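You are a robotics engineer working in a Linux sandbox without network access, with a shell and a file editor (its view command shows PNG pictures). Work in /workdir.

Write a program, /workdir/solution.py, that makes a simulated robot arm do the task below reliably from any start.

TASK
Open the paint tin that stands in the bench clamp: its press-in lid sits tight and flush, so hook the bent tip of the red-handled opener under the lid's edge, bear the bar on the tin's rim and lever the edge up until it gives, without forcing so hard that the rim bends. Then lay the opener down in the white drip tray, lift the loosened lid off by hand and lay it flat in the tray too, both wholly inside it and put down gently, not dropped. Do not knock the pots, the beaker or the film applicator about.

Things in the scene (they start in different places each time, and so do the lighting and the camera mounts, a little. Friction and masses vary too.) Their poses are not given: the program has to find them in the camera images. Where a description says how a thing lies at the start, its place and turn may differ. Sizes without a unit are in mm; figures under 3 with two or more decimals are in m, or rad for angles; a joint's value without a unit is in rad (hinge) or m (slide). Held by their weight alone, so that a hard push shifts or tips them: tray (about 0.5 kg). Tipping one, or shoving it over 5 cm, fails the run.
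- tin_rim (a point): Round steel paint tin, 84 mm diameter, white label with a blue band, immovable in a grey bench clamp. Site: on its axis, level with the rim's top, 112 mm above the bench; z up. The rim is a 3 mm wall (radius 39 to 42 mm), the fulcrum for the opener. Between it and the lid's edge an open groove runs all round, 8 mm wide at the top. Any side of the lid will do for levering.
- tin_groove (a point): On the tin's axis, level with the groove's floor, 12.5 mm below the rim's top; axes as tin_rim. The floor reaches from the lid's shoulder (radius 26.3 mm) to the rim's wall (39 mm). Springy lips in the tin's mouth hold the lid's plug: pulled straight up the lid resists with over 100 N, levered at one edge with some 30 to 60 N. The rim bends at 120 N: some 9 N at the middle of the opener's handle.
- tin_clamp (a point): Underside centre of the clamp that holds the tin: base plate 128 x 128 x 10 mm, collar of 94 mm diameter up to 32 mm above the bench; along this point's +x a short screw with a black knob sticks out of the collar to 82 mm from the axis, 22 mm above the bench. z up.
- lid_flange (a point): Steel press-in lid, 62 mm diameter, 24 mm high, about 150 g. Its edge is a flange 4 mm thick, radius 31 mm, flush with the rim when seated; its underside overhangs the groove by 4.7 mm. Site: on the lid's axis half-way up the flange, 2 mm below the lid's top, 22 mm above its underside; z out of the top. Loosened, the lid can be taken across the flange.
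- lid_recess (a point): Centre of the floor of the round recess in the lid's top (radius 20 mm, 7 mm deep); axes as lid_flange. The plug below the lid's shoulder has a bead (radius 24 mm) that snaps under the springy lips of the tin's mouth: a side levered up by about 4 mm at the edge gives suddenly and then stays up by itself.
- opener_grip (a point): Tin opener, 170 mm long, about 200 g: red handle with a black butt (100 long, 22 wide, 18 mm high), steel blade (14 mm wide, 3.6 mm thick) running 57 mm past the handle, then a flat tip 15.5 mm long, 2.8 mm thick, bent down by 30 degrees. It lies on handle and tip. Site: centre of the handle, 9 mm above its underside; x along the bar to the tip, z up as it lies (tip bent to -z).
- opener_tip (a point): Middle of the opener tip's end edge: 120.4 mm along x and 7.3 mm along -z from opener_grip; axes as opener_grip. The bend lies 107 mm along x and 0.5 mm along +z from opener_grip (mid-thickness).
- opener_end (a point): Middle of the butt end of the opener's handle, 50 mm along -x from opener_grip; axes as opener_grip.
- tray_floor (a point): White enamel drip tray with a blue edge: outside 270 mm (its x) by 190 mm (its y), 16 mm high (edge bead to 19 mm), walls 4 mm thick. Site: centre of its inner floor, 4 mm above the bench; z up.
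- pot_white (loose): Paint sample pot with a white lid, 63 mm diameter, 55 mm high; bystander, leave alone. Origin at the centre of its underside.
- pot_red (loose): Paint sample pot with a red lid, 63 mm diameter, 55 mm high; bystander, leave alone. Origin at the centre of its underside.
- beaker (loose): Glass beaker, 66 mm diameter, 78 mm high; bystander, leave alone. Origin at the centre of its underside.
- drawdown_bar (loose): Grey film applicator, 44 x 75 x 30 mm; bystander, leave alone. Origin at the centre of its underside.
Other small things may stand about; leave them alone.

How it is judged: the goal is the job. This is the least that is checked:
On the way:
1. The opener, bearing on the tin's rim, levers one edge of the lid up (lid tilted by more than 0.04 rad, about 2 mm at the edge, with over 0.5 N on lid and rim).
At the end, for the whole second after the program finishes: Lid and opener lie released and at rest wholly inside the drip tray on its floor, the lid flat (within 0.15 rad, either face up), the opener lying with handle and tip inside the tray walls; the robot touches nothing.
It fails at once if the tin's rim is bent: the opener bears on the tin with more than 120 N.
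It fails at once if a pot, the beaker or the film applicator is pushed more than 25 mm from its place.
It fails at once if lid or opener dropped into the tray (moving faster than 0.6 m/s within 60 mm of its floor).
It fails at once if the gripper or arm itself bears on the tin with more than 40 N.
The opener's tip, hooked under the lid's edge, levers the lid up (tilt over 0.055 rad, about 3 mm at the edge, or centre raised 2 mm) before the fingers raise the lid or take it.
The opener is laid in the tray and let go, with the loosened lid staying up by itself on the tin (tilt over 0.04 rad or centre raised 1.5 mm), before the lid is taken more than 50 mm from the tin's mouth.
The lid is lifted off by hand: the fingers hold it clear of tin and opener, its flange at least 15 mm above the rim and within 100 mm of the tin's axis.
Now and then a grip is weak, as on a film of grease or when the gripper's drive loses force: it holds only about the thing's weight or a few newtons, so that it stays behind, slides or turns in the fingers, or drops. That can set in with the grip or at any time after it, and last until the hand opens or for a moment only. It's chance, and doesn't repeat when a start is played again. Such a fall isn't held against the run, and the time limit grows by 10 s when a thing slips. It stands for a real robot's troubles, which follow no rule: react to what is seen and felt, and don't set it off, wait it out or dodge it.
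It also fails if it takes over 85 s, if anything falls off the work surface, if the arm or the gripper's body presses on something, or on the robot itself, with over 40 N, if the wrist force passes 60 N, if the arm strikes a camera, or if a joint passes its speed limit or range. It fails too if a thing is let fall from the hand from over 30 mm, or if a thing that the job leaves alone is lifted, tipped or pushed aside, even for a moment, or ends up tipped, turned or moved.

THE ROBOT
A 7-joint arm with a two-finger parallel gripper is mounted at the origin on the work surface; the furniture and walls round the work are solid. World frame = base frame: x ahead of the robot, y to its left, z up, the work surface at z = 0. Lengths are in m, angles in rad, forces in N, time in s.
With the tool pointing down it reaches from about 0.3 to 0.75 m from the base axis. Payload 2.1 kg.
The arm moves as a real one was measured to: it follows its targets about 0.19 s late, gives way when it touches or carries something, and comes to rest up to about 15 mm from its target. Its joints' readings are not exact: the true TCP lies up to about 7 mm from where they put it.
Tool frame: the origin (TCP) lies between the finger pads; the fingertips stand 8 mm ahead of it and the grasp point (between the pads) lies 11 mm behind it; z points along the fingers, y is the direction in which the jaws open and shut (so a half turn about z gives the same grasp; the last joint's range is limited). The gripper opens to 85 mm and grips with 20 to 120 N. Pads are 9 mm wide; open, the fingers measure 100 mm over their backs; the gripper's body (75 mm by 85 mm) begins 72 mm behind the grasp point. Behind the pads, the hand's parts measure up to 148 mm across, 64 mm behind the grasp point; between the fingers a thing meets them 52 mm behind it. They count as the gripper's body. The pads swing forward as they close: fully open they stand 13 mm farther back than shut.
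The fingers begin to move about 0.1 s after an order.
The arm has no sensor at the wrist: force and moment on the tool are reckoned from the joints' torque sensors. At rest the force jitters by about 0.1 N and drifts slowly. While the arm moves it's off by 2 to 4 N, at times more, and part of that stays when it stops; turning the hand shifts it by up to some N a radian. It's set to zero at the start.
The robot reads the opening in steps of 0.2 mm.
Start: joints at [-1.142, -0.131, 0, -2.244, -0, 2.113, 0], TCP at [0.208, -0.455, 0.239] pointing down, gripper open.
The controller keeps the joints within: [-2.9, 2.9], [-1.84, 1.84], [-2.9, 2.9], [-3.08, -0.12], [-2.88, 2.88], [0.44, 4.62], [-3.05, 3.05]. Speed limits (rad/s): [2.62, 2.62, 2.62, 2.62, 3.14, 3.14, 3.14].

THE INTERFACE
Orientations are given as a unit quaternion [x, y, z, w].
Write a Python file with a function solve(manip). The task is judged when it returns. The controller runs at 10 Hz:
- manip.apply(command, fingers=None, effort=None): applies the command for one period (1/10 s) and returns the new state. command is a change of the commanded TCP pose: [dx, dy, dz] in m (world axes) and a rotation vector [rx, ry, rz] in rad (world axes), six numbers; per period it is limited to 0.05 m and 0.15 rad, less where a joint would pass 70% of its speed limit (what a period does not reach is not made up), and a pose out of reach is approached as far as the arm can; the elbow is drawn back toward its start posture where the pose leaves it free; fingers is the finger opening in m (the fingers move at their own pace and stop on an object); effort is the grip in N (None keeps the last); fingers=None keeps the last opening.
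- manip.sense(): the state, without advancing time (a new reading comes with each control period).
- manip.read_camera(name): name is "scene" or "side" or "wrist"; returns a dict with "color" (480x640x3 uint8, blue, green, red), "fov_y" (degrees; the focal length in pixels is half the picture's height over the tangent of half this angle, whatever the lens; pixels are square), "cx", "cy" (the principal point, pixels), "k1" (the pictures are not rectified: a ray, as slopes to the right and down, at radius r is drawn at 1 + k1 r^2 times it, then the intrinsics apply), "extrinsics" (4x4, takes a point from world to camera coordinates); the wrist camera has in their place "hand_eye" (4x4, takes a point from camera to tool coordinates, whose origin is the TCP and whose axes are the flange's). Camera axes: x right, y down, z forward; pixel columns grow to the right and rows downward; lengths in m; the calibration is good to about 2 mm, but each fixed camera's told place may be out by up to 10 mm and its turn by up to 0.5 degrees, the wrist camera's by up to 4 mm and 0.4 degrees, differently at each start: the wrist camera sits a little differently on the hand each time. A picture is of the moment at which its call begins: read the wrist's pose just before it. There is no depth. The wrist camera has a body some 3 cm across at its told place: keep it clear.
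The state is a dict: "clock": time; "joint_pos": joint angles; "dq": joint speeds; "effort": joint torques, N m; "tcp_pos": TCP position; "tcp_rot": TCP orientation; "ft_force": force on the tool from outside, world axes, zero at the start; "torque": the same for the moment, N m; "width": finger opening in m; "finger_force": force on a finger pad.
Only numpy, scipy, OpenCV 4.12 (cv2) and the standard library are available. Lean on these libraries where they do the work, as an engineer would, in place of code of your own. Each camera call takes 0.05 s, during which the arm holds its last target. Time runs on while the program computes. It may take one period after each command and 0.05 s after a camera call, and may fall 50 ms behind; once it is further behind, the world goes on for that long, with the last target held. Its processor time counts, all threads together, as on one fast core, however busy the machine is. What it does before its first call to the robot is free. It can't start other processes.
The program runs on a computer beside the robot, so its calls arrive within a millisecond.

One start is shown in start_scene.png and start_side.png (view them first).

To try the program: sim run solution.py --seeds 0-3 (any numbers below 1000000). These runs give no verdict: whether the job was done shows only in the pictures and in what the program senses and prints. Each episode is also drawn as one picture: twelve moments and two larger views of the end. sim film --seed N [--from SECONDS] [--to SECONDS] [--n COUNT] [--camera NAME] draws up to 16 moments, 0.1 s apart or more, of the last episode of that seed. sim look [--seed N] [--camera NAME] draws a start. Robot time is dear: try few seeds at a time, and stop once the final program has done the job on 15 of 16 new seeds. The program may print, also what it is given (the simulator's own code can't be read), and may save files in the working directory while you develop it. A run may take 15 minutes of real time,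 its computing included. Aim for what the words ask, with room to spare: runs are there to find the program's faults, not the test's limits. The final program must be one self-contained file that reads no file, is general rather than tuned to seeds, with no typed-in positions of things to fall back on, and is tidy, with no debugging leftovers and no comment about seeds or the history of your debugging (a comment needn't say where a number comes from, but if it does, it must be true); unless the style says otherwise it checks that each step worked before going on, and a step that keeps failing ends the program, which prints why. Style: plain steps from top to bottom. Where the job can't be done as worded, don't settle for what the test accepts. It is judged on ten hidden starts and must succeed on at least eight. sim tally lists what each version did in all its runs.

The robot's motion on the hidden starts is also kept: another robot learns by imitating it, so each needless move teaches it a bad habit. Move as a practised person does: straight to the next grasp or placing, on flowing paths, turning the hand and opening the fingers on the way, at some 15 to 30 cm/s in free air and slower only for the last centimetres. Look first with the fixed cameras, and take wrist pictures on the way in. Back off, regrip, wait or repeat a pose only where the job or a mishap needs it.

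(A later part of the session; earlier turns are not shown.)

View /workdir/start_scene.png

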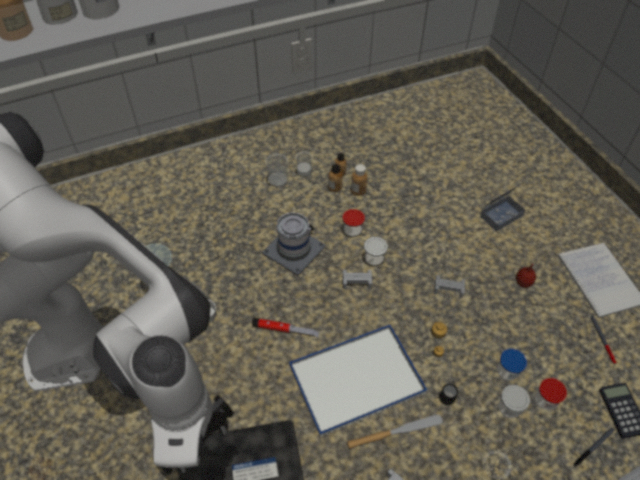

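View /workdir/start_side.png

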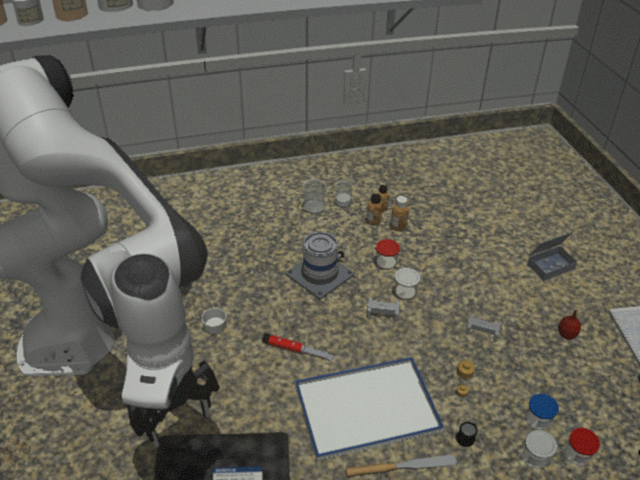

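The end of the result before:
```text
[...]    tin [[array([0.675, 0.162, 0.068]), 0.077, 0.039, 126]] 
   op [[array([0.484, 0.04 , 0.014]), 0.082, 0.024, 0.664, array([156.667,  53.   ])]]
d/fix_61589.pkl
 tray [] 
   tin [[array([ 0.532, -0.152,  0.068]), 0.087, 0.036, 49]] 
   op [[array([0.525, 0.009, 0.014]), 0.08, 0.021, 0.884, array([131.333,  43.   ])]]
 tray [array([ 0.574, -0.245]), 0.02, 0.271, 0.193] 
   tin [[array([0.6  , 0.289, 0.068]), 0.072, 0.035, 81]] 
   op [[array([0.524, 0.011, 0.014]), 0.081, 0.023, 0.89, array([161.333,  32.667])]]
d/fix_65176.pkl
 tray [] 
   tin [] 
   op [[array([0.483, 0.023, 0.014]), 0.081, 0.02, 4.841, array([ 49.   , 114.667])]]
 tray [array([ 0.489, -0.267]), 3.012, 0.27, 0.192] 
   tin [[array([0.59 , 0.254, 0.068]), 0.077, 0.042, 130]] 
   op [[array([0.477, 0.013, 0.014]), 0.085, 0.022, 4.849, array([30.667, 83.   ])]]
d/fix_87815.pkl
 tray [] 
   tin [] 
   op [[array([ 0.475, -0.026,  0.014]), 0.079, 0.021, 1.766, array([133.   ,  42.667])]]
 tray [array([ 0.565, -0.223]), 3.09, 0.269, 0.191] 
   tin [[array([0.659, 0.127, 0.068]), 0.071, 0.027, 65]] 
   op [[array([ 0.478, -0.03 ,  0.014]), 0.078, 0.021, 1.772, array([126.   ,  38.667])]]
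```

```bash
cd /workdir; cat > rec.py <<'E'

# ---- development recorder (appended to the program for trial runs only)
import pickle as _pk, time as _tm, os as _os
class _Rec:
    def __init__(s, m): s.m=m; s.log=[]; s.pics=[]
    def apply(s, c, fingers=None, effort=None):
        st=s.m.apply(c, fingers=fingers, effort=effort); s.log.append((np.array(c),fingers,effort,st)); return st
    def sense(s): return s.m.sense()
    def read_camera(s, n):
        st=s.m.sense(); c=s.m.read_camera(n); s.pics.append((n,st,c)); return c
_solve=solve
def solve(m):
    np.set_printoptions(precision=4,suppress=True,linewidth=160)
    r=_Rec(m)
    try: _solve(r)
    finally:
        k=int(r.pics[0][2]['color'].sum()%100000); print('log',k)
        _pk.dump((r.log,r.pics),open(f'd/run_{k}.pkl','wb'))
E
cat > p2.py <<'E'

class Arm:
    def __init__(s, m):
        s.m=m; s.s=m.sense(); s.cp=s.p.copy(); s.cR=s.R
        s.x=np.r_[s.p, np.arctan2(-s.R[1,0],-s.R[0,0]), 0.]
    p=property(lambda s: np.array(s.s['tcp_pos']))
    R=property(lambda s: Rot.from_quat(s.s['tcp_rot']).as_matrix())
    def step(s, x, **k):
        R=hand_rot(x[3],x[4]); s.x=x
        s.s=s.m.apply(np.r_[x[:3]-s.cp, Rot.from_matrix(R@s.cR.T).as_rotvec()], **k); s.cp=x[:3].copy(); s.cR=R
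    def go(s, x, T, hold=0, **k):
        x0=s.x.copy(); n=int(T*10)
        for i in range(1,n+1):
            t=i/n; s.step(x0+(x-x0)*(t**3*(10-15*t+6*t*t)), **k)
        for i in range(hold): s.step(x)
        print(s.s['clock'],'err',(s.p-x[:3])*1000, np.degrees(Rot.from_matrix(s.R@s.cR.T).as_rotvec()),'F',s.s['ft_force'],s.s['torque'],s.s['width'], s.s['joint_pos'])
    def look(s):
        st=s.m.sense(); return View(s.m.read_camera('wrist'),st)
def solve(m):
    v=View(m.read_camera('scene')); v=View(m.read_camera('side'))
    tin=find_tin(v)[0][0]; c,_,_,h,_=find_opener(v)[0]
    a=Arm(m); az=np.arctan2(c[1],c[0]); h=az+(h-az)%(2*np.pi)
    al=rad(25)
    a.go(np.r_[c[:2]-.04*along(h)[:2],.14,h,-al],2.5,8,fingers=.06); w=a.look()
    r=find_opener(w); print(c,h,r)
    c,_,_,h2,_=r[0]; h=az+(h2-az)%(2*np.pi)
    g=c+.012*along(h)
    err=a.p-a.x[:3]
    a.go(np.r_[g[:2]-err[:2],.05-err[2],h,-al],1.2,8); a.look()
    g2=np.r_[g[:2],.012]; err=a.p-a.x[:3]
    a.go(np.r_[g2-err,h,-al],1,8); a.look()
    a.go(a.x,.1,10,fingers=0,effort=100); a.look()
    a.go(a.x+[0,0,.2,0,0],1.5,5); a.look()
    h=rad(80); gam=rad(42)
    x=np.r_[tin[:2]-(.035+.08)*along(h)[:2],.112+.075+.05,h,gam-al]
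    a.go(x,2,8); a.look()
    a.go(x-[0,0,.025,0,0],1,8); a.look()
    # small-step response
    x=a.x.copy()
    for d in ([.002,0,0],[.004,0,0],[0,0,0],[0,.002,0],[0,.004,0],[0,0,0],[0,0,.002],[0,0,.004],[0,0,0]):
        a.go(x+np.r_[d,0,0],.1,6)
    a.look()
E
cat base.py p2.py rec.py > try.py; sim run try.py --seeds 5
cat > show.py <<'E'
import pickle,sys,cv2,numpy as np
log,pics=pickle.load(open(f'd/run_{sys.argv[1]}.pkl','rb'))
W=[p for p in pics if p[0]=='wrist']
idx=[int(i) for i in sys.argv[2:]] or range(len(W))
ims=[]
for i in idx:
    im=W[i][2]['color'].copy(); cv2.putText(im,f"{i} t={W[i][1]['clock']:.1f}",(5,470),0,.7,(0,255,0),2); ims.append(im)
n=3 if len(ims)>4 else 2
if len(ims)>9: n=5; ims=[cv2.resize(i,(384,288),interpolation=cv2.INTER_AREA) for i in ims]
while len(ims)%n: ims.append(ims[0]*0)
cv2.imwrite('m.png',np.vstack([np.hstack(ims[i:i+n]) for i in range(0,len(ims),n)]))
E
python3 show.py 17683
```

View /workdir/m.png

```text
seed 5: stopped at 4.57 s: the force at the wrist passed 60 N (4.57 s)
  peaks (forces smoothed over 0.04 s; joint_speed as a share of its limit): {'wrist_N': 70.27, 'joint_speed': 0.6}
  printed:
    3.4 err [-8.8703 -2.0773 -2.6799] [-0.8096  0.7081  1.0887] F [ 1.6528 -4.2071  0.4326] [-1.4441 -0.5509 -0.9804] 0.059984 [-0.5906  0.3027  0.2648 -1.9853  0.3326  2.0492  0.9298]
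    [ 0.5458 -0.0564  0.014 ] 1.6782149293632427 [(array([0.8169, 0.0253, 0.014 ]), 0.07079513549804688, 0.03227793121337891, np.float64(1.5275801465217447), [np.float64(200.0), np.float64(186.33333333333334)]), (array([ 0.5505, -0.066 ,  0.014 ]), 0.08000449371337891, 0.021167110443115235, np.float64(1.6995937712642333), [np.float64(171.33333333333334), np.float64(28.333333333333332)])]
    log 17683
seed 5 drawn, picture: /workdir/pics/film_18_5.png
1 run
```

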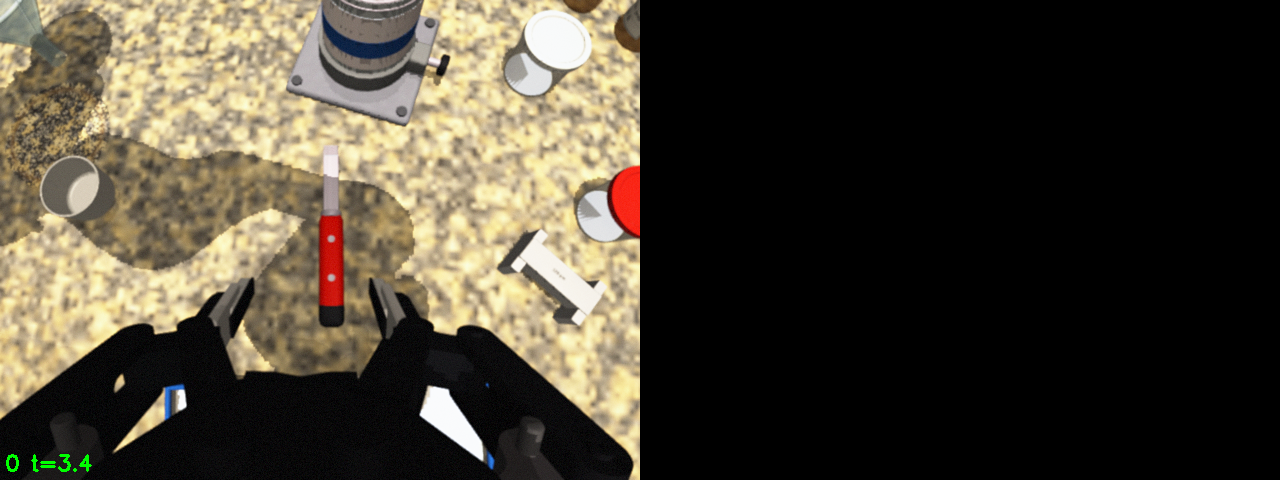

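```bash
cd /workdir; sed -i 's/c,_,_,h2,_=r\[0\]/c,_,_,h2,_=min(r,key=lambda q:np.linalg.norm(q[0]-c))/' p2.py; cat base.py p2.py rec.py > try.py; sim run try.py --seeds 5; python3 show.py 17683
```

View /workdir/m.png

```text
seed 5: ran (22.9 s)
  peaks (forces smoothed over 0.04 s; joint_speed as a share of its limit): {'wrist_N': 5.18, 'joint_speed': 0.36}
  printed:
    3.4 err [-8.8703 -2.0773 -2.6799] [-0.8096  0.7081  1.0887] F [ 1.6528 -4.2071  0.4326] [-1.4441 -0.5509 -0.9804] 0.059984 [-0.5906  0.3027  0.2648 -1.9853  0.3326  2.0492  0.9298]
    [ 0.5458 -0.0564  0.014 ] 1.6782149293632427 [(array([0.8169, 0.0253, 0.014 ]), 0.07079513549804688, 0.03227793121337891, np.float64(1.5275801465217447), [np.float64(200.0), np.float64(186.33333333333334)]), (array([ 0.5505, -0.066 ,  0.014 ]), 0.08000449371337891, 0.021167110443115235, np.float64(1.6995937712642333), [np.float64(171.33333333333334), np.float64(28.333333333333332)])]
    5.45 err [-4.7146 -1.5631 -1.6239] [-0.4005  1.3865  0.3252] F [ 3.7375 -3.5468  1.3933] [-1.0108 -1.1728 -1.3795] 0.059984 [-0.4717  0.4559  0.2314 -2.008   0.367   2.2274  0.9297]
    7.3 err [-4.0911 -1.2683  0.0748] [-0.3119  1.4075  0.1695] F [ 3.3285 -3.4776  0.9273] [-1.1711 -0.9794 -1.2707] 0.059984 [-0.4556  0.5226  0.215  -2.0146  0.3831  2.2959  0.8973]
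    8.45 err [-3.4631 -1.6421  0.5917] [-0.3208  1.2866  0.1098] F [ 2.1249 -3.3292  2.604 ] [-0.9665 -0.6618 -1.0197] 0.016626000000000002 [-0.4543  0.5216  0.2132 -2.0145  0.3856  2.2967  0.8957]
    10.5 err [ -0.3619  -2.6363 -10.3301] [-0.4186 -0.2457  0.7373] F [ 3.6723 -3.0751 -2.6745] [-1.7748 -0.8575 -1.3598] 0.016626000000000002 [-0.4388  0.2014  0.1724 -1.9456  0.3857  1.942   0.9834]
    13.35 err [-5.5065  2.0983 -8.4976] [1.3807 0.5227 0.5041] F [ 2.2509  0.1887 -2.6268] [ 0.4832 -0.7777  0.0119] 0.016626000000000002 [ 0.0201  0.0633  0.1785 -2.0384 -0.2861  1.9733  2.063 ]
    15.2 err [-5.927   1.1853 -4.3452] [0.8626 1.8621 0.0441] F [ 1.6727  0.8891 -2.9526] [ 0.7632 -0.6224  0.125 ] 0.016626000000000002 [ 0.1161  0.1037  0.0809 -2.0383 -0.2887  1.9871  2.0745]
    15.95 err [-7.3651  0.5944 -4.2128] [0.7546 1.7529 0.0152] F [ 1.5024  1.0865 -3.1282] [ 0.8542 -0.5434  0.1609] 0.016626000000000002 [ 0.1392  0.1037  0.0568 -2.0383 -0.2887  1.9889  2.0745]
    16.65 err [-8.7915  0.128  -4.7802] [ 0.6776  1.6881 -0.0035] F [ 2.3398  0.7951 -3.3259] [ 0.7632 -0.7474  0.1268] 0.016626000000000002 [ 0.1572  0.1051  0.0378 -2.0383 -0.2887  1.9913  2.0745]
    17.35 err [-4.7894  0.4924 -4.709 ] [0.5983 1.6728 0.0535] F [ 1.8563  0.7952 -3.1965] [ 0.7782 -0.6658  0.1438] 0.016626000000000002 [ 0.1715  0.1051  0.0244 -2.0383 -0.2887  1.9913  2.0745]
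    18.05 err [-4.8984  0.0776 -4.6573] [0.5408 1.6622 0.2285] F [ 2.3324  0.6708 -3.9172] [ 0.6941 -0.5959  0.1001] 0.016626000000000002 [ 0.1838  0.1051  0.0152 -2.0383 -0.2887  1.9913  2.0746]
    18.75 err [-5.0243 -0.1966 -4.6136] [0.4871 1.613  0.2805] F [ 2.2651  0.7677 -3.7489] [ 0.7617 -0.6856  0.1372] 0.016626000000000002 [ 0.1942  0.1051  0.0082 -2.0383 -0.2887  1.9913  2.0772]
    19.45 err [-4.7234  0.0908 -4.5512] [ 0.4375  1.6004 -0.1058] F [ 1.9556  1.2262 -2.4883] [ 0.8598 -0.7539  0.1801] 0.016626000000000002 [ 0.1968  0.1051 -0.0011 -2.0383 -0.2887  1.9913  2.0772]
    20.15 err [-4.7176  0.1201 -6.5214] [ 0.4127  1.5952 -0.0976] F [ 2.1834  0.8845 -2.2809] [ 0.8195 -0.8789  0.1685] 0.016626000000000002 [ 0.2011  0.1051 -0.0053 -2.0383 -0.2887  1.9913  2.0772]
    20.85 err [-4.7137  0.1021 -8.5013] [ 0.394   1.5919 -0.0953] F [ 2.25    0.7041 -2.1865] [ 0.7657 -0.9078  0.1343] 0.016626000000000002 [ 0.2043  0.1051 -0.0085 -2.0383 -0.2887  1.9913  2.0772]
    21.55 err [-4.6958 -0.0157 -4.4766] [ 0.3786  1.5878 -0.1044] F [ 2.6449  0.5042 -1.9213] [ 0.7013 -1.0288  0.115 ] 0.016626000000000002 [ 0.2068  0.1051 -0.0111 -2.0383 -0.2887  1.9913  2.0772]
    log 17683
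seed 5 drawn, picture: /workdir/pics/film_19_5.png
1 run
```

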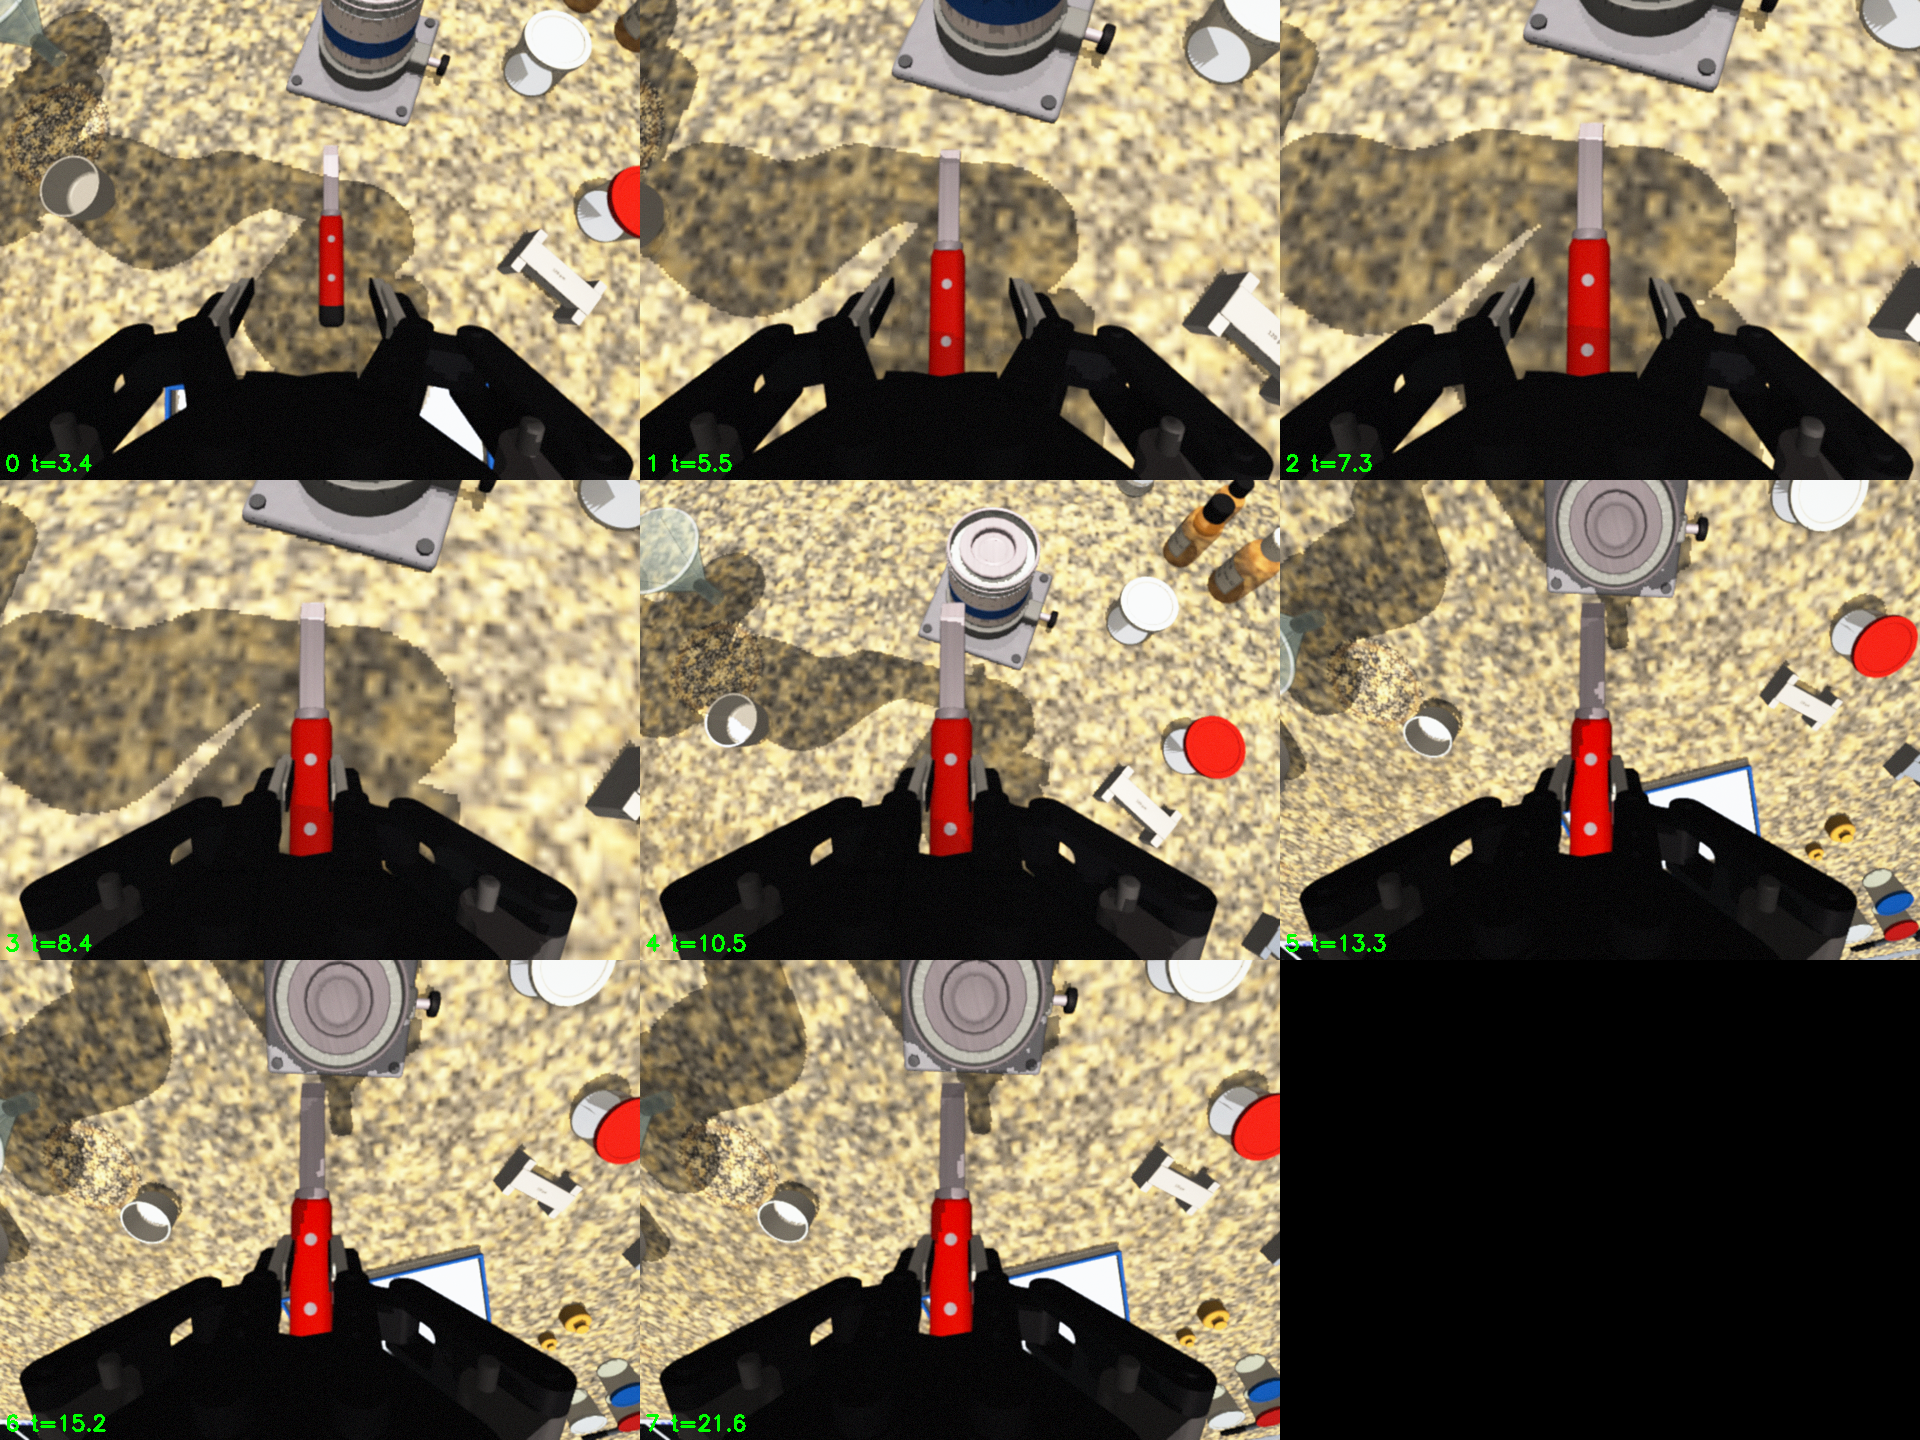

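```bash
cd /workdir; cat > kin.py <<'E'
from base import *
DH=[(0,.333,0),(0,0,-90),(0,.316,90),(.0825,0,90),(-.0825,.384,-90),(0,0,90),(.088,0,90)]
def fk(q,L=.107+.155):
    T=np.eye(4);zs=[];os=[]
    for (a,d,al),t in zip(DH,q):
        ca,sa,c,s=np.cos(rad(al)),np.sin(rad(al)),np.cos(t),np.sin(t)
        T=T@np.array([[c,-s,0,a],[s*ca,c*ca,-sa,-d*sa],[s*sa,c*sa,ca,d*ca],[0,0,0,1]])
        zs.append(T[:3,2]);os.append(T[:3,3])
    p=T[:3,3]+L*T[:3,2]; zs=np.array(zs)
    return p,T[:3,:3],np.vstack([np.cross(zs,p-np.array(os)).T,zs.T])
E
cat > t.py <<'E'
from kin import *
import pickle
np.set_printoptions(precision=2,suppress=True,linewidth=200)
log,pics=pickle.load(open('d/run_17683.pkl','rb'))
s0=pics[0][1]
for s in (s0,log[100][3],log[150][3]):
    p,R,J=fk(s['joint_pos'],0); print((s['tcp_pos']-p)@R*1000, Rot.from_matrix(R.T@Rot.from_quat(s['tcp_rot']).as_matrix()).as_rotvec()*1000)
p,R,J=fk(s0['joint_pos'],0);L=((s0['tcp_pos']-p)@R)[2]
def sim(k):
    q0=s0['joint_pos'].copy();q=q0.copy();P=s0['tcp_pos'].copy();RR=Rot.from_quat(s0['tcp_rot']).as_matrix();out=[]
    for c,_,_,s in log:
        P=P+c[:3];RR=Rot.from_rotvec(c[3:]).as_matrix()@RR
        for it in range(4):
            p,R,J=fk(q,L);Ji=np.linalg.pinv(J)
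            q=q+Ji@np.r_[P-p,Rot.from_matrix(RR@R.T).as_rotvec()]+(it==0)*k*(np.eye(7)-Ji@J)@(q0-q)
        out.append(q)
    return np.array(out)
Q=np.array([l[3]['joint_pos'] for l in log])
for k in (.01,.02,.03,.05,.1,.2): print(k,np.abs(sim(k)-Q)[140:].mean(0)*1000)
r=least_squares(lambda k:(sim(k[0])-Q)[[32,52,70,100,130,150,170,200]].ravel(),[.05]);print(r.x*100)
QD=sim(r.x[0])
for i in range(0,len(log),2): print('%.2f'%log[i][3]['clock'],(QD[i]-Q[i])*1000,log[i][3]['dq'],log[i][3]['ft_force'])
E
python3 t.py
```

```text
[ -0.    -0.   290.43] [0. 0. 0.]
[ -0.    -0.   290.43] [ 0. -0.  0.]
[ -0.     0.   290.43] [-0. -0.  0.]
0.01 [509.98   7.9  528.89   3.34  77.38   2.67  60.67]
0.02 [498.22   7.12 516.68   3.36  75.75   2.76  59.5 ]
0.03 [495.16   6.94 513.51   3.36  75.33   2.78  59.21]
0.05 [491.77   6.72 509.99   3.36  74.86   2.8   58.87]
0.1 [487.76   6.42 505.82   3.36  74.29   2.89  58.47]
0.2 [486.11   6.29 504.11   3.36  74.06   2.95  58.3 ]
[95.12]
0.20 [ 0.23 -0.03  0.32 -0.13  0.05 -0.22  0.71] [ 0.  0. -0. -0. -0. -0.  0.] [-0.04 -0.12  0.12]
0.40 [ 5.53 -1.38  7.21 -3.87  1.27 -3.79 16.85] [-0.    0.    0.01 -0.    0.   -0.    0.  ] [-0.05 -0.21 -0.05]
0.60 [ 19.4   -3.97  22.4  -12.32   6.75 -15.02  60.98] [ 0.05 -0.    0.07 -0.03 -0.   -0.01  0.13] [-1.21  0.41 -0.9 ]
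0.80 [ 32.26  -2.11  40.12 -15.54  22.3  -25.32  99.33] [ 0.14  0.    0.17 -0.06  0.   -0.08  0.38] [-0.27 -2.14 -0.28]
1.00 [ 40.96  12.41  55.37  -7.23  46.9  -30.06 125.54] [ 0.24  0.03  0.24 -0.05  0.1  -0.11  0.56] [ 0.63 -1.58  2.27]
1.20 [ 45.57  39.77  64.99  13.98  63.28 -29.05 142.31] [ 0.31  0.12  0.28  0.    0.21 -0.1   0.68] [ 1.6  -1.2   0.27]
1.40 [ 45.87  76.63  65.84  52.82  71.13 -29.59 145.86] [ 0.37  0.2   0.28  0.01  0.27 -0.01  0.72] [ 1.28 -2.93 -0.05]
1.60 [ 43.5  109.33  56.85  91.79  69.22 -27.33 135.75] [0.39 0.34 0.23 0.19 0.29 0.   0.69] [ 2.38 -2.31  1.24]
1.80 [ 39.72 120.44  42.28 106.22  60.8  -16.7  114.35] [ 0.36  0.42  0.16  0.3   0.26 -0.    0.58] [ 1.82 -1.63  0.09]
2.00 [ 31.48 108.61  28.89 100.16  49.96  -4.39  86.6 ] [ 0.31  0.42  0.08  0.34  0.2  -0.    0.44] [ 1.99 -2.9   0.24]
2.20 [16.41 80.65 21.86 78.5  38.26  4.57 58.51] [0.23 0.34 0.02 0.29 0.14 0.   0.28] [ 1.54 -1.54 -0.45]
2.40 [-2.   47.65 20.66 49.81 26.55  8.47 35.12] [ 0.13  0.21 -0.    0.19  0.08  0.01  0.14] [ 2.27 -4.18  1.61]
2.60 [-14.63  22.32  19.6   26.39  17.4    8.96  20.32] [ 0.05  0.08 -0.    0.08  0.03  0.    0.04] [ 1.72 -3.84  1.52]
2.80 [-23.55  14.54  26.85  17.62  11.96   8.96  18.11] [ 0.05  0.   -0.06  0.02  0.02 -0.    0.  ] [ 1.56 -4.54  0.92]
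3.00 [-33.28  14.41  38.51  15.77   8.09   8.96  18.1 ] [ 0.05  0.   -0.06  0.    0.02 -0.   -0.  ] [ 2.3  -4.05  0.61]
3.20 [-44.04  14.41  49.52  15.01   4.68   8.95  18.1 ] [ 0.05  0.   -0.05  0.    0.01  0.    0.  ] [ 1.87 -4.12  0.54]
3.40 [-54.19  14.41  59.78  14.43   1.6    8.96  18.11] [ 0.04  0.   -0.05  0.    0.01  0.   -0.  ] [ 1.65 -4.21  0.43]
3.65 [-61.78  18.63  70.74  10.94  -1.34  16.52  18.03] [ 0.03  0.   -0.03 -0.    0.01 -0.   -0.  ] [ 1.55 -4.16 -0.14]
3.85 [-58.59  37.45  79.8   -2.47  -3.53  52.21  17.33] [ 0.07  0.05 -0.03  0.    0.02  0.04 -0.  ] [ 0.76 -5.53  0.94]
4.05 [-51.74  54.04  82.51 -18.92  -5.93  85.23  15.77] [ 0.11  0.18 -0.   -0.02  0.03  0.22 -0.  ] [ 2.87 -4.57  2.92]
4.25 [-49.95  54.6   78.77 -18.74  -8.89  86.42  13.48] [ 0.14  0.24  0.   -0.07  0.03  0.31  0.  ] [ 2.1  -3.64  1.26]
4.45 [-56.47  35.7   73.95 -12.22 -11.38  63.53  11.21] [ 0.11  0.21  0.   -0.03  0.03  0.23 -0.  ] [ 3.   -2.1   2.46]
4.65 [-66.    10.28  71.55 -11.31 -13.57  38.72  10.19] [ 0.04  0.09 -0.   -0.    0.01  0.09  0.  ] [ 3.27 -3.64  1.28]
4.85 [-70.2    3.73  73.85 -11.32 -15.78  32.56  10.16] [ 0.01  0.   -0.01  0.    0.01  0.01  0.  ] [ 3.6  -4.07  1.56]
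5.05 [-71.98   3.74  77.27 -11.31 -17.68  32.28  10.16] [ 0.02  0.   -0.02 -0.    0.01  0.    0.  ] [ 3.06 -3.44  1.5 ]
5.25 [-75.57   3.73  80.98 -11.31 -19.63  32.28  10.16] [ 0.02  0.   -0.02  0.    0.01  0.    0.  ] [ 3.3  -3.32  2.02]
5.45 [-79.37   3.74  84.49 -11.31 -21.42  32.28  10.16] [ 0.01 -0.   -0.02  0.    0.01 -0.   -0.  ] [ 3.74 -3.55  1.39]
5.70 [-82.49   7.66  87.62 -12.13 -23.12  36.74   8.6 ] [ 0.01 -0.   -0.01  0.    0.01  0.   -0.  ] [ 4.03 -4.15  1.24]
5.90 [-82.73  24.72  87.88 -15.27 -24.03  54.62   1.74] [ 0.02  0.02 -0.02  0.    0.01  0.04 -0.02] [ 3.87 -3.93  1.79]
6.10 [-80.67  38.18  85.25 -16.23 -25.23  65.78  -2.31] [ 0.02  0.1  -0.01 -0.03  0.02  0.12 -0.06] [ 3.31 -3.5   1.62]
6.30 [-78.25  31.2   82.44 -13.23 -26.89  57.76   1.34] [ 0.01  0.14 -0.01 -0.02  0.02  0.13 -0.06] [ 2.37 -3.68  0.34]
6.50 [-77.55  12.99  81.86 -12.92 -28.5   42.87   8.14] [ 0.    0.07 -0.01 -0.    0.01  0.06 -0.03] [ 3.86 -1.7   0.91]
6.70 [-77.96   6.97  82.34 -12.92 -29.51  38.02  10.73] [ 0. -0. -0. -0.  0. -0. -0.] [ 3.48 -3.12  1.12]
6.90 [-78.45   6.96  82.5  -12.92 -29.97  37.44  10.84] [ 0. -0.  0. -0.  0.  0.  0.] [ 3.33 -3.3   1.07]
7.10 [-79.12   6.96  83.1  -12.92 -30.43  37.4   11.09] [ 0.    0.   -0.01 -0.    0.   -0.   -0.  ] [ 3.52 -3.26  0.96]
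7.30 [-79.69   6.96  83.74 -12.92 -30.86  37.39  11.41] [ 0.  0. -0. -0.  0.  0. -0.] [ 3.33 -3.48  0.93]
7.55 [-80.29   6.96  84.37 -12.92 -31.27  37.39  11.71] [ 0. -0. -0. -0.  0. -0. -0.] [ 3.26 -3.27  0.7 ]
7.75 [-80.72   7.73  85.04 -12.99 -32.71  37.05  12.31] [ 0.   -0.02 -0.    0.01  0.01  0.   -0.01] [ 2.96 -3.74  1.08]
7.95 [-80.75   7.99  85.21 -13.02 -32.97  36.58  12.75] [-0. -0. -0.  0. -0. -0. -0.] [ 2.4  -3.32  1.84]
8.15 [-80.78   7.99  85.25 -13.02 -32.99  36.58  12.76] [-0.  0.  0.  0.  0.  0. -0.] [ 2.42 -3.37  2.01]
8.35 [-80.92   7.99  85.42 -13.02 -33.2   36.58  12.92] [-0. -0. -0.  0.  0. -0. -0.] [ 2.27 -3.34  2.33]
8.60 [-81.2    6.84  85.71 -13.19 -33.4   35.64  13.41] [ 0.  0. -0. -0.  0.  0. -0.] [ 1.98 -3.23  2.74]
8.80 [-85.04 -16.39  88.98 -16.15 -33.26  16.24  19.82] [-0. -0. -0.  0. -0.  0.  0.] [ 2.22 -3.15  1.88]
9.00 [-99.43 -72.83 101.28 -19.59 -34.42 -38.9   38.56] [ 0.01 -0.08 -0.    0.   -0.   -0.01  0.  ] [ 2.09 -3.18 -2.62]
9.20 [-122.98 -112.96  123.59  -12.08  -35.74  -89.9    66.37] [ 0.   -0.35 -0.02  0.02 -0.   -0.35  0.02] [ 3.61 -2.79 -2.03]
9.40 [-149.47 -106.24  151.24    4.11  -35.6  -100.25   76.31] [-0.   -0.47 -0.03  0.08 -0.   -0.51  0.15] [ 2.96 -3.06 -2.37]
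9.60 [-170.5   -69.83  174.13   17.65  -34.67  -82.54   69.12] [-0.   -0.4  -0.03  0.12 -0.   -0.47  0.15] [ 1.96 -3.64 -0.06]
9.80 [-181.94  -29.82  189.18   18.07  -34.21  -48.31   57.24] [-0.   -0.23 -0.03  0.1  -0.   -0.3   0.09] [ 2.81 -2.65 -0.69]
10.00 [-186.02   -4.28  197.24    9.62  -34.37  -17.32   48.22] [ 0.02 -0.07 -0.03  0.03 -0.   -0.1   0.03] [ 2.81 -3.64 -1.69]
10.20 [-191.3    -0.26  203.83    7.79  -34.39  -10.1    46.82] [ 0.03 -0.   -0.03 -0.    0.   -0.01  0.  ] [ 3.34 -3.63 -2.44]
10.40 [-197.32   -0.26  210.      7.78  -34.39   -9.39   46.83] [ 0.03 -0.   -0.03 -0.    0.   -0.   -0.  ] [ 3.63 -3.69 -2.81]
10.65 [-203.37   -0.92  216.62    7.11  -34.74   -8.43   47.64] [ 0.02 -0.   -0.02 -0.    0.   -0.    0.  ] [ 3.51 -3.33 -2.75]
10.85 [-202.05  -15.12  224.09   -7.43  -42.95    7.63   64.63] [ 0.03 -0.   -0.02  0.   -0.   -0.    0.03] [ 3.42 -3.44 -1.84]
11.05 [-198.89  -52.92  241.89  -47.66  -72.11   52.9   105.39] [ 0.1  -0.03 -0.01 -0.   -0.    0.    0.18] [ 3.31 -4.27 -1.7 ]
11.25 [-207.89  -90.93  274.23  -91.65 -108.97   88.73  157.93] [ 0.23 -0.17  0.   -0.15 -0.26  0.26  0.48] [ 3.73 -4.54 -1.19]
11.45 [-242.94  -98.41  325.51  -95.41 -140.8    81.77  209.28] [ 0.32 -0.26  0.05 -0.25 -0.51  0.31  0.81] [ 2.78 -2.97 -1.12]
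11.65 [-285.8   -73.81  372.05  -64.01 -162.52   42.01  237.72] [ 0.33 -0.23  0.13 -0.19 -0.71  0.15  1.07] [ 2.31 -1.64 -0.67]
11.85 [-312.57  -32.49  392.03  -19.21 -161.27   -9.95  226.65] [ 0.32 -0.09  0.14 -0.06 -0.74 -0.    1.1 ] [ 1.45 -0.87 -1.96]
12.05 [-307.91    1.93  373.1    21.61 -137.72  -64.68  181.95] [ 0.28  0.    0.09  0.   -0.59 -0.17  0.88] [ 3.14  0.37 -3.1 ]
12.25 [-297.49   25.98  342.72   49.21 -103.34  -71.43  123.19] [ 0.23  0.    0.01  0.05 -0.35 -0.24  0.55] [ 3.2   0.33 -2.49]
12.45 [-303.19   31.59  327.27   46.23  -72.31  -48.84   72.33] [ 0.11  0.04 -0.    0.08 -0.15 -0.15  0.24] [ 3.35  0.06 -4.07]
12.65 [-317.56   24.38  330.85   34.98  -57.22  -33.84   47.23] [ 0.08  0.03 -0.08  0.03 -0.02 -0.02  0.04] [ 2.26 -0.1  -2.45]
12.85 [-332.98   19.93  348.71   31.19  -55.75  -32.56   45.25] [ 0.07  0.01 -0.09  0.01  0.   -0.    0.  ] [ 1.64  0.33 -2.08]
13.05 [-348.64   18.92  365.8    30.19  -55.76  -32.57   45.25] [ 0.08 -0.   -0.08  0.01  0.    0.   -0.  ] [ 2.06  0.55 -2.27]
13.25 [-364.43   18.92  381.17   29.86  -55.75  -32.57   45.25] [ 0.08 -0.   -0.07  0.    0.   -0.   -0.  ] [ 2.06  0.16 -2.57]
13.50 [-381.46   19.15  398.26   29.44  -55.96  -32.11   45.48] [ 0.05 -0.   -0.05 -0.   -0.   -0.    0.  ] [ 2.06  0.03 -2.82]
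13.70 [-390.04   22.98  406.99   24.01  -59.33  -23.9    49.54] [ 0.06  0.   -0.06  0.   -0.   -0.   -0.  ] [ 2.16  0.15 -2.99]
13.90 [-393.01   27.5   409.73   12.56  -66.51   -5.96   57.65] [ 0.06  0.04 -0.06 -0.   -0.    0.    0.01] [ 3.17 -0.   -2.45]
14.10 [-392.09   24.91  408.12    1.65  -73.4    11.98   62.21] [ 0.06  0.07 -0.06  0.   -0.   -0.    0.03] [ 2.55  0.63 -1.85]
14.30 [-394.39   14.85  410.16   -3.19  -74.51   14.28   60.99] [ 0.05  0.07 -0.05  0.   -0.01  0.04  0.02] [ 3.78  0.65 -3.57]
14.50 [-402.85    6.56  419.13   -3.46  -73.86    8.5    59.05] [ 0.05  0.02 -0.05  0.    0.    0.02  0.  ] [ 2.7   0.52 -3.43]
14.70 [-412.33    5.71  428.8    -3.46  -73.86    7.53   58.99] [ 0.05 -0.   -0.04 -0.   -0.    0.    0.  ] [ 2.39  0.68 -3.48]
14.90 [-421.2     5.71  437.68   -3.46  -73.86    7.24   58.99] [ 0.04 -0.   -0.04 -0.    0.    0.   -0.  ] [ 2.24  0.79 -3.05]
15.10 [-429.35    5.71  445.97   -3.46  -73.86    7.04   58.99] [ 0.04 -0.   -0.04 -0.   -0.    0.    0.  ] [ 1.82  0.86 -2.95]
15.35 [-437.56   12.16  454.73    4.02  -76.99    4.43   60.1 ] [ 0.02  0.   -0.03 -0.   -0.    0.   -0.  ] [ 1.72  0.9  -3.06]
15.55 [-436.47   11.7   453.95    3.95  -76.05    3.6    59.43] [ 0.03  0.   -0.03  0.    0.    0.    0.  ] [ 1.79  0.89 -3.03]
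15.75 [-442.64   11.69  460.5     3.94  -76.04    3.25   59.42] [ 0.03 -0.   -0.03 -0.   -0.    0.    0.  ] [ 1.55  0.82 -3.07]
15.95 [-448.82   11.7   466.67    3.95  -76.04    3.12   59.42] [ 0.03  0.   -0.03 -0.   -0.    0.    0.  ] [ 1.5   1.09 -3.13]
16.15 [-446.16   17.43  464.32   11.38  -77.99    0.32   59.68] [ 0.03  0.   -0.03 -0.    0.    0.01 -0.  ] [ 1.43  0.62 -3.01]
16.35 [-452.05   16.58  470.91   11.38  -78.12   -1.02   59.77] [ 0.02  0.01 -0.02 -0.   -0.    0.    0.  ] [ 2.01  0.53 -3.46]
16.55 [-457.01   16.28  476.     11.38  -78.12   -1.33   59.77] [ 0.03 -0.   -0.02 -0.    0.    0.    0.  ] [ 2.25  0.49 -3.41]
16.75 [-463.24    3.47  481.46   -3.58  -72.08    3.29   57.72] [ 0.02  0.   -0.02 -0.   -0.   -0.    0.  ] [ 2.14  0.6  -3.3 ]
16.95 [-481.04    4.32  498.99   -3.47  -73.83    2.76   58.97] [ 0.02 -0.   -0.02  0.   -0.    0.    0.  ] [ 2.03  0.61 -2.95]
17.15 [-485.29    4.33  502.84   -3.46  -73.86    2.75   58.98] [ 0.02  0.   -0.02  0.    0.    0.   -0.  ] [ 2.    0.34 -3.  ]
17.35 [-488.65    4.33  506.41   -3.46  -73.86    2.75   58.99] [ 0.01  0.   -0.02 -0.   -0.    0.   -0.  ] [ 1.86  0.8  -3.2 ]
17.55 [-488.02    5.69  508.88   -1.69  -73.83    1.17   62.41] [ 0.02 -0.   -0.01 -0.    0.    0.   -0.  ] [ 1.82  0.38 -3.25]
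17.75 [-492.91    5.7   511.06   -1.69  -73.85    1.16   62.29] [ 0.02 -0.   -0.01 -0.    0.    0.    0.  ] [ 2.1   0.76 -3.93]
17.95 [-495.89    5.7   513.99   -1.69  -73.86    1.15   62.29] [ 0.01 -0.   -0.01  0.   -0.    0.    0.  ] [ 2.21  0.7  -3.92]
18.15 [-496.03    7.21  518.43    0.13  -74.09   -0.51   65.89] [ 0.01  0.   -0.01 -0.    0.    0.   -0.  ] [ 2.12  0.26 -4.13]
18.35 [-498.11    7.09  518.      0.11  -73.86   -0.44   64.2 ] [ 0.02  0.   -0.    0.    0.   -0.    0.01] [ 2.38  0.97 -3.5 ]
18.55 [-501.62    7.09  519.86    0.12  -73.86   -0.44   63.13] [ 0.02  0.   -0.01 -0.    0.    0.    0.  ] [ 2.4   0.94 -3.71]
18.75 [-503.53    7.09  522.35    0.11  -73.86   -0.44   63.13] [ 0.01  0.   -0.01 -0.   -0.    0.   -0.  ] [ 2.27  0.77 -3.75]
18.95 [-513.1     4.36  526.17   -3.46  -73.92    2.73   56.29] [-0.   -0.   -0.03  0.   -0.   -0.    0.  ] [ 2.4   1.16 -2.91]
19.15 [-512.7     4.33  530.76   -3.46  -73.86    2.75   56.26] [ 0.    0.   -0.01  0.   -0.    0.    0.  ] [ 1.64  0.88 -2.85]
19.35 [-513.12    4.33  531.49   -3.46  -73.87    2.75   56.25] [ 0. -0. -0. -0. -0. -0.  0.] [ 1.86  1.41 -2.75]
19.55 [-514.9     1.85  532.81   -1.01  -71.79   -1.38   53.96] [ 0.01 -0.   -0.   -0.   -0.    0.   -0.  ] [ 2.19  0.83 -2.5 ]
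19.75 [-518.89    2.02  536.88   -0.99  -72.14   -1.48   54.21] [ 0.01 -0.   -0.01  0.   -0.    0.    0.  ] [ 2.4   0.92 -2.2 ]
19.95 [-520.07    2.02  538.12   -0.99  -72.14   -1.48   54.21] [ 0.01  0.   -0.01  0.    0.    0.   -0.  ] [ 2.31  0.77 -2.28]
20.15 [-521.16    2.03  539.23   -0.99  -72.15   -1.49   54.21] [ 0.01  0.   -0.    0.    0.   -0.    0.  ] [ 2.18  0.88 -2.28]
20.35 [-525.38   -0.24  543.61    1.52  -70.48   -5.74   52.2 ] [ 0.01 -0.   -0.    0.   -0.    0.    0.  ] [ 2.13  0.86 -2.27]
20.55 [-526.01   -0.26  544.19    1.51  -70.43   -5.72   52.17] [ 0. -0. -0. -0.  0. -0. -0.] [ 2.19  0.85 -2.33]
20.75 [-526.84   -0.26  545.03    1.52  -70.43   -5.72   52.17] [ 0.01 -0.   -0.    0.   -0.   -0.   -0.  ] [ 2.27  0.66 -2.25]
20.95 [-527.21    4.69  545.3    -3.41  -74.59    2.53   56.77] [ 0.  0. -0. -0. -0. -0. -0.] [ 2.25  0.74 -2.22]
21.15 [-522.56    4.33  540.56   -3.46  -73.87    2.75   56.26] [ 0.01 -0.   -0.   -0.    0.   -0.    0.  ] [ 2.38  0.55 -2.11]
21.35 [-523.18    4.34  541.25   -3.46  -73.86    2.75   56.25] [ 0.  0. -0. -0. -0. -0. -0.] [ 2.39  0.66 -2.16]
21.55 [-523.89    4.33  541.94   -3.47  -73.86    2.75   56.25] [ 0.  0. -0.  0. -0.  0. -0.] [ 2.64  0.5  -1.92]
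```

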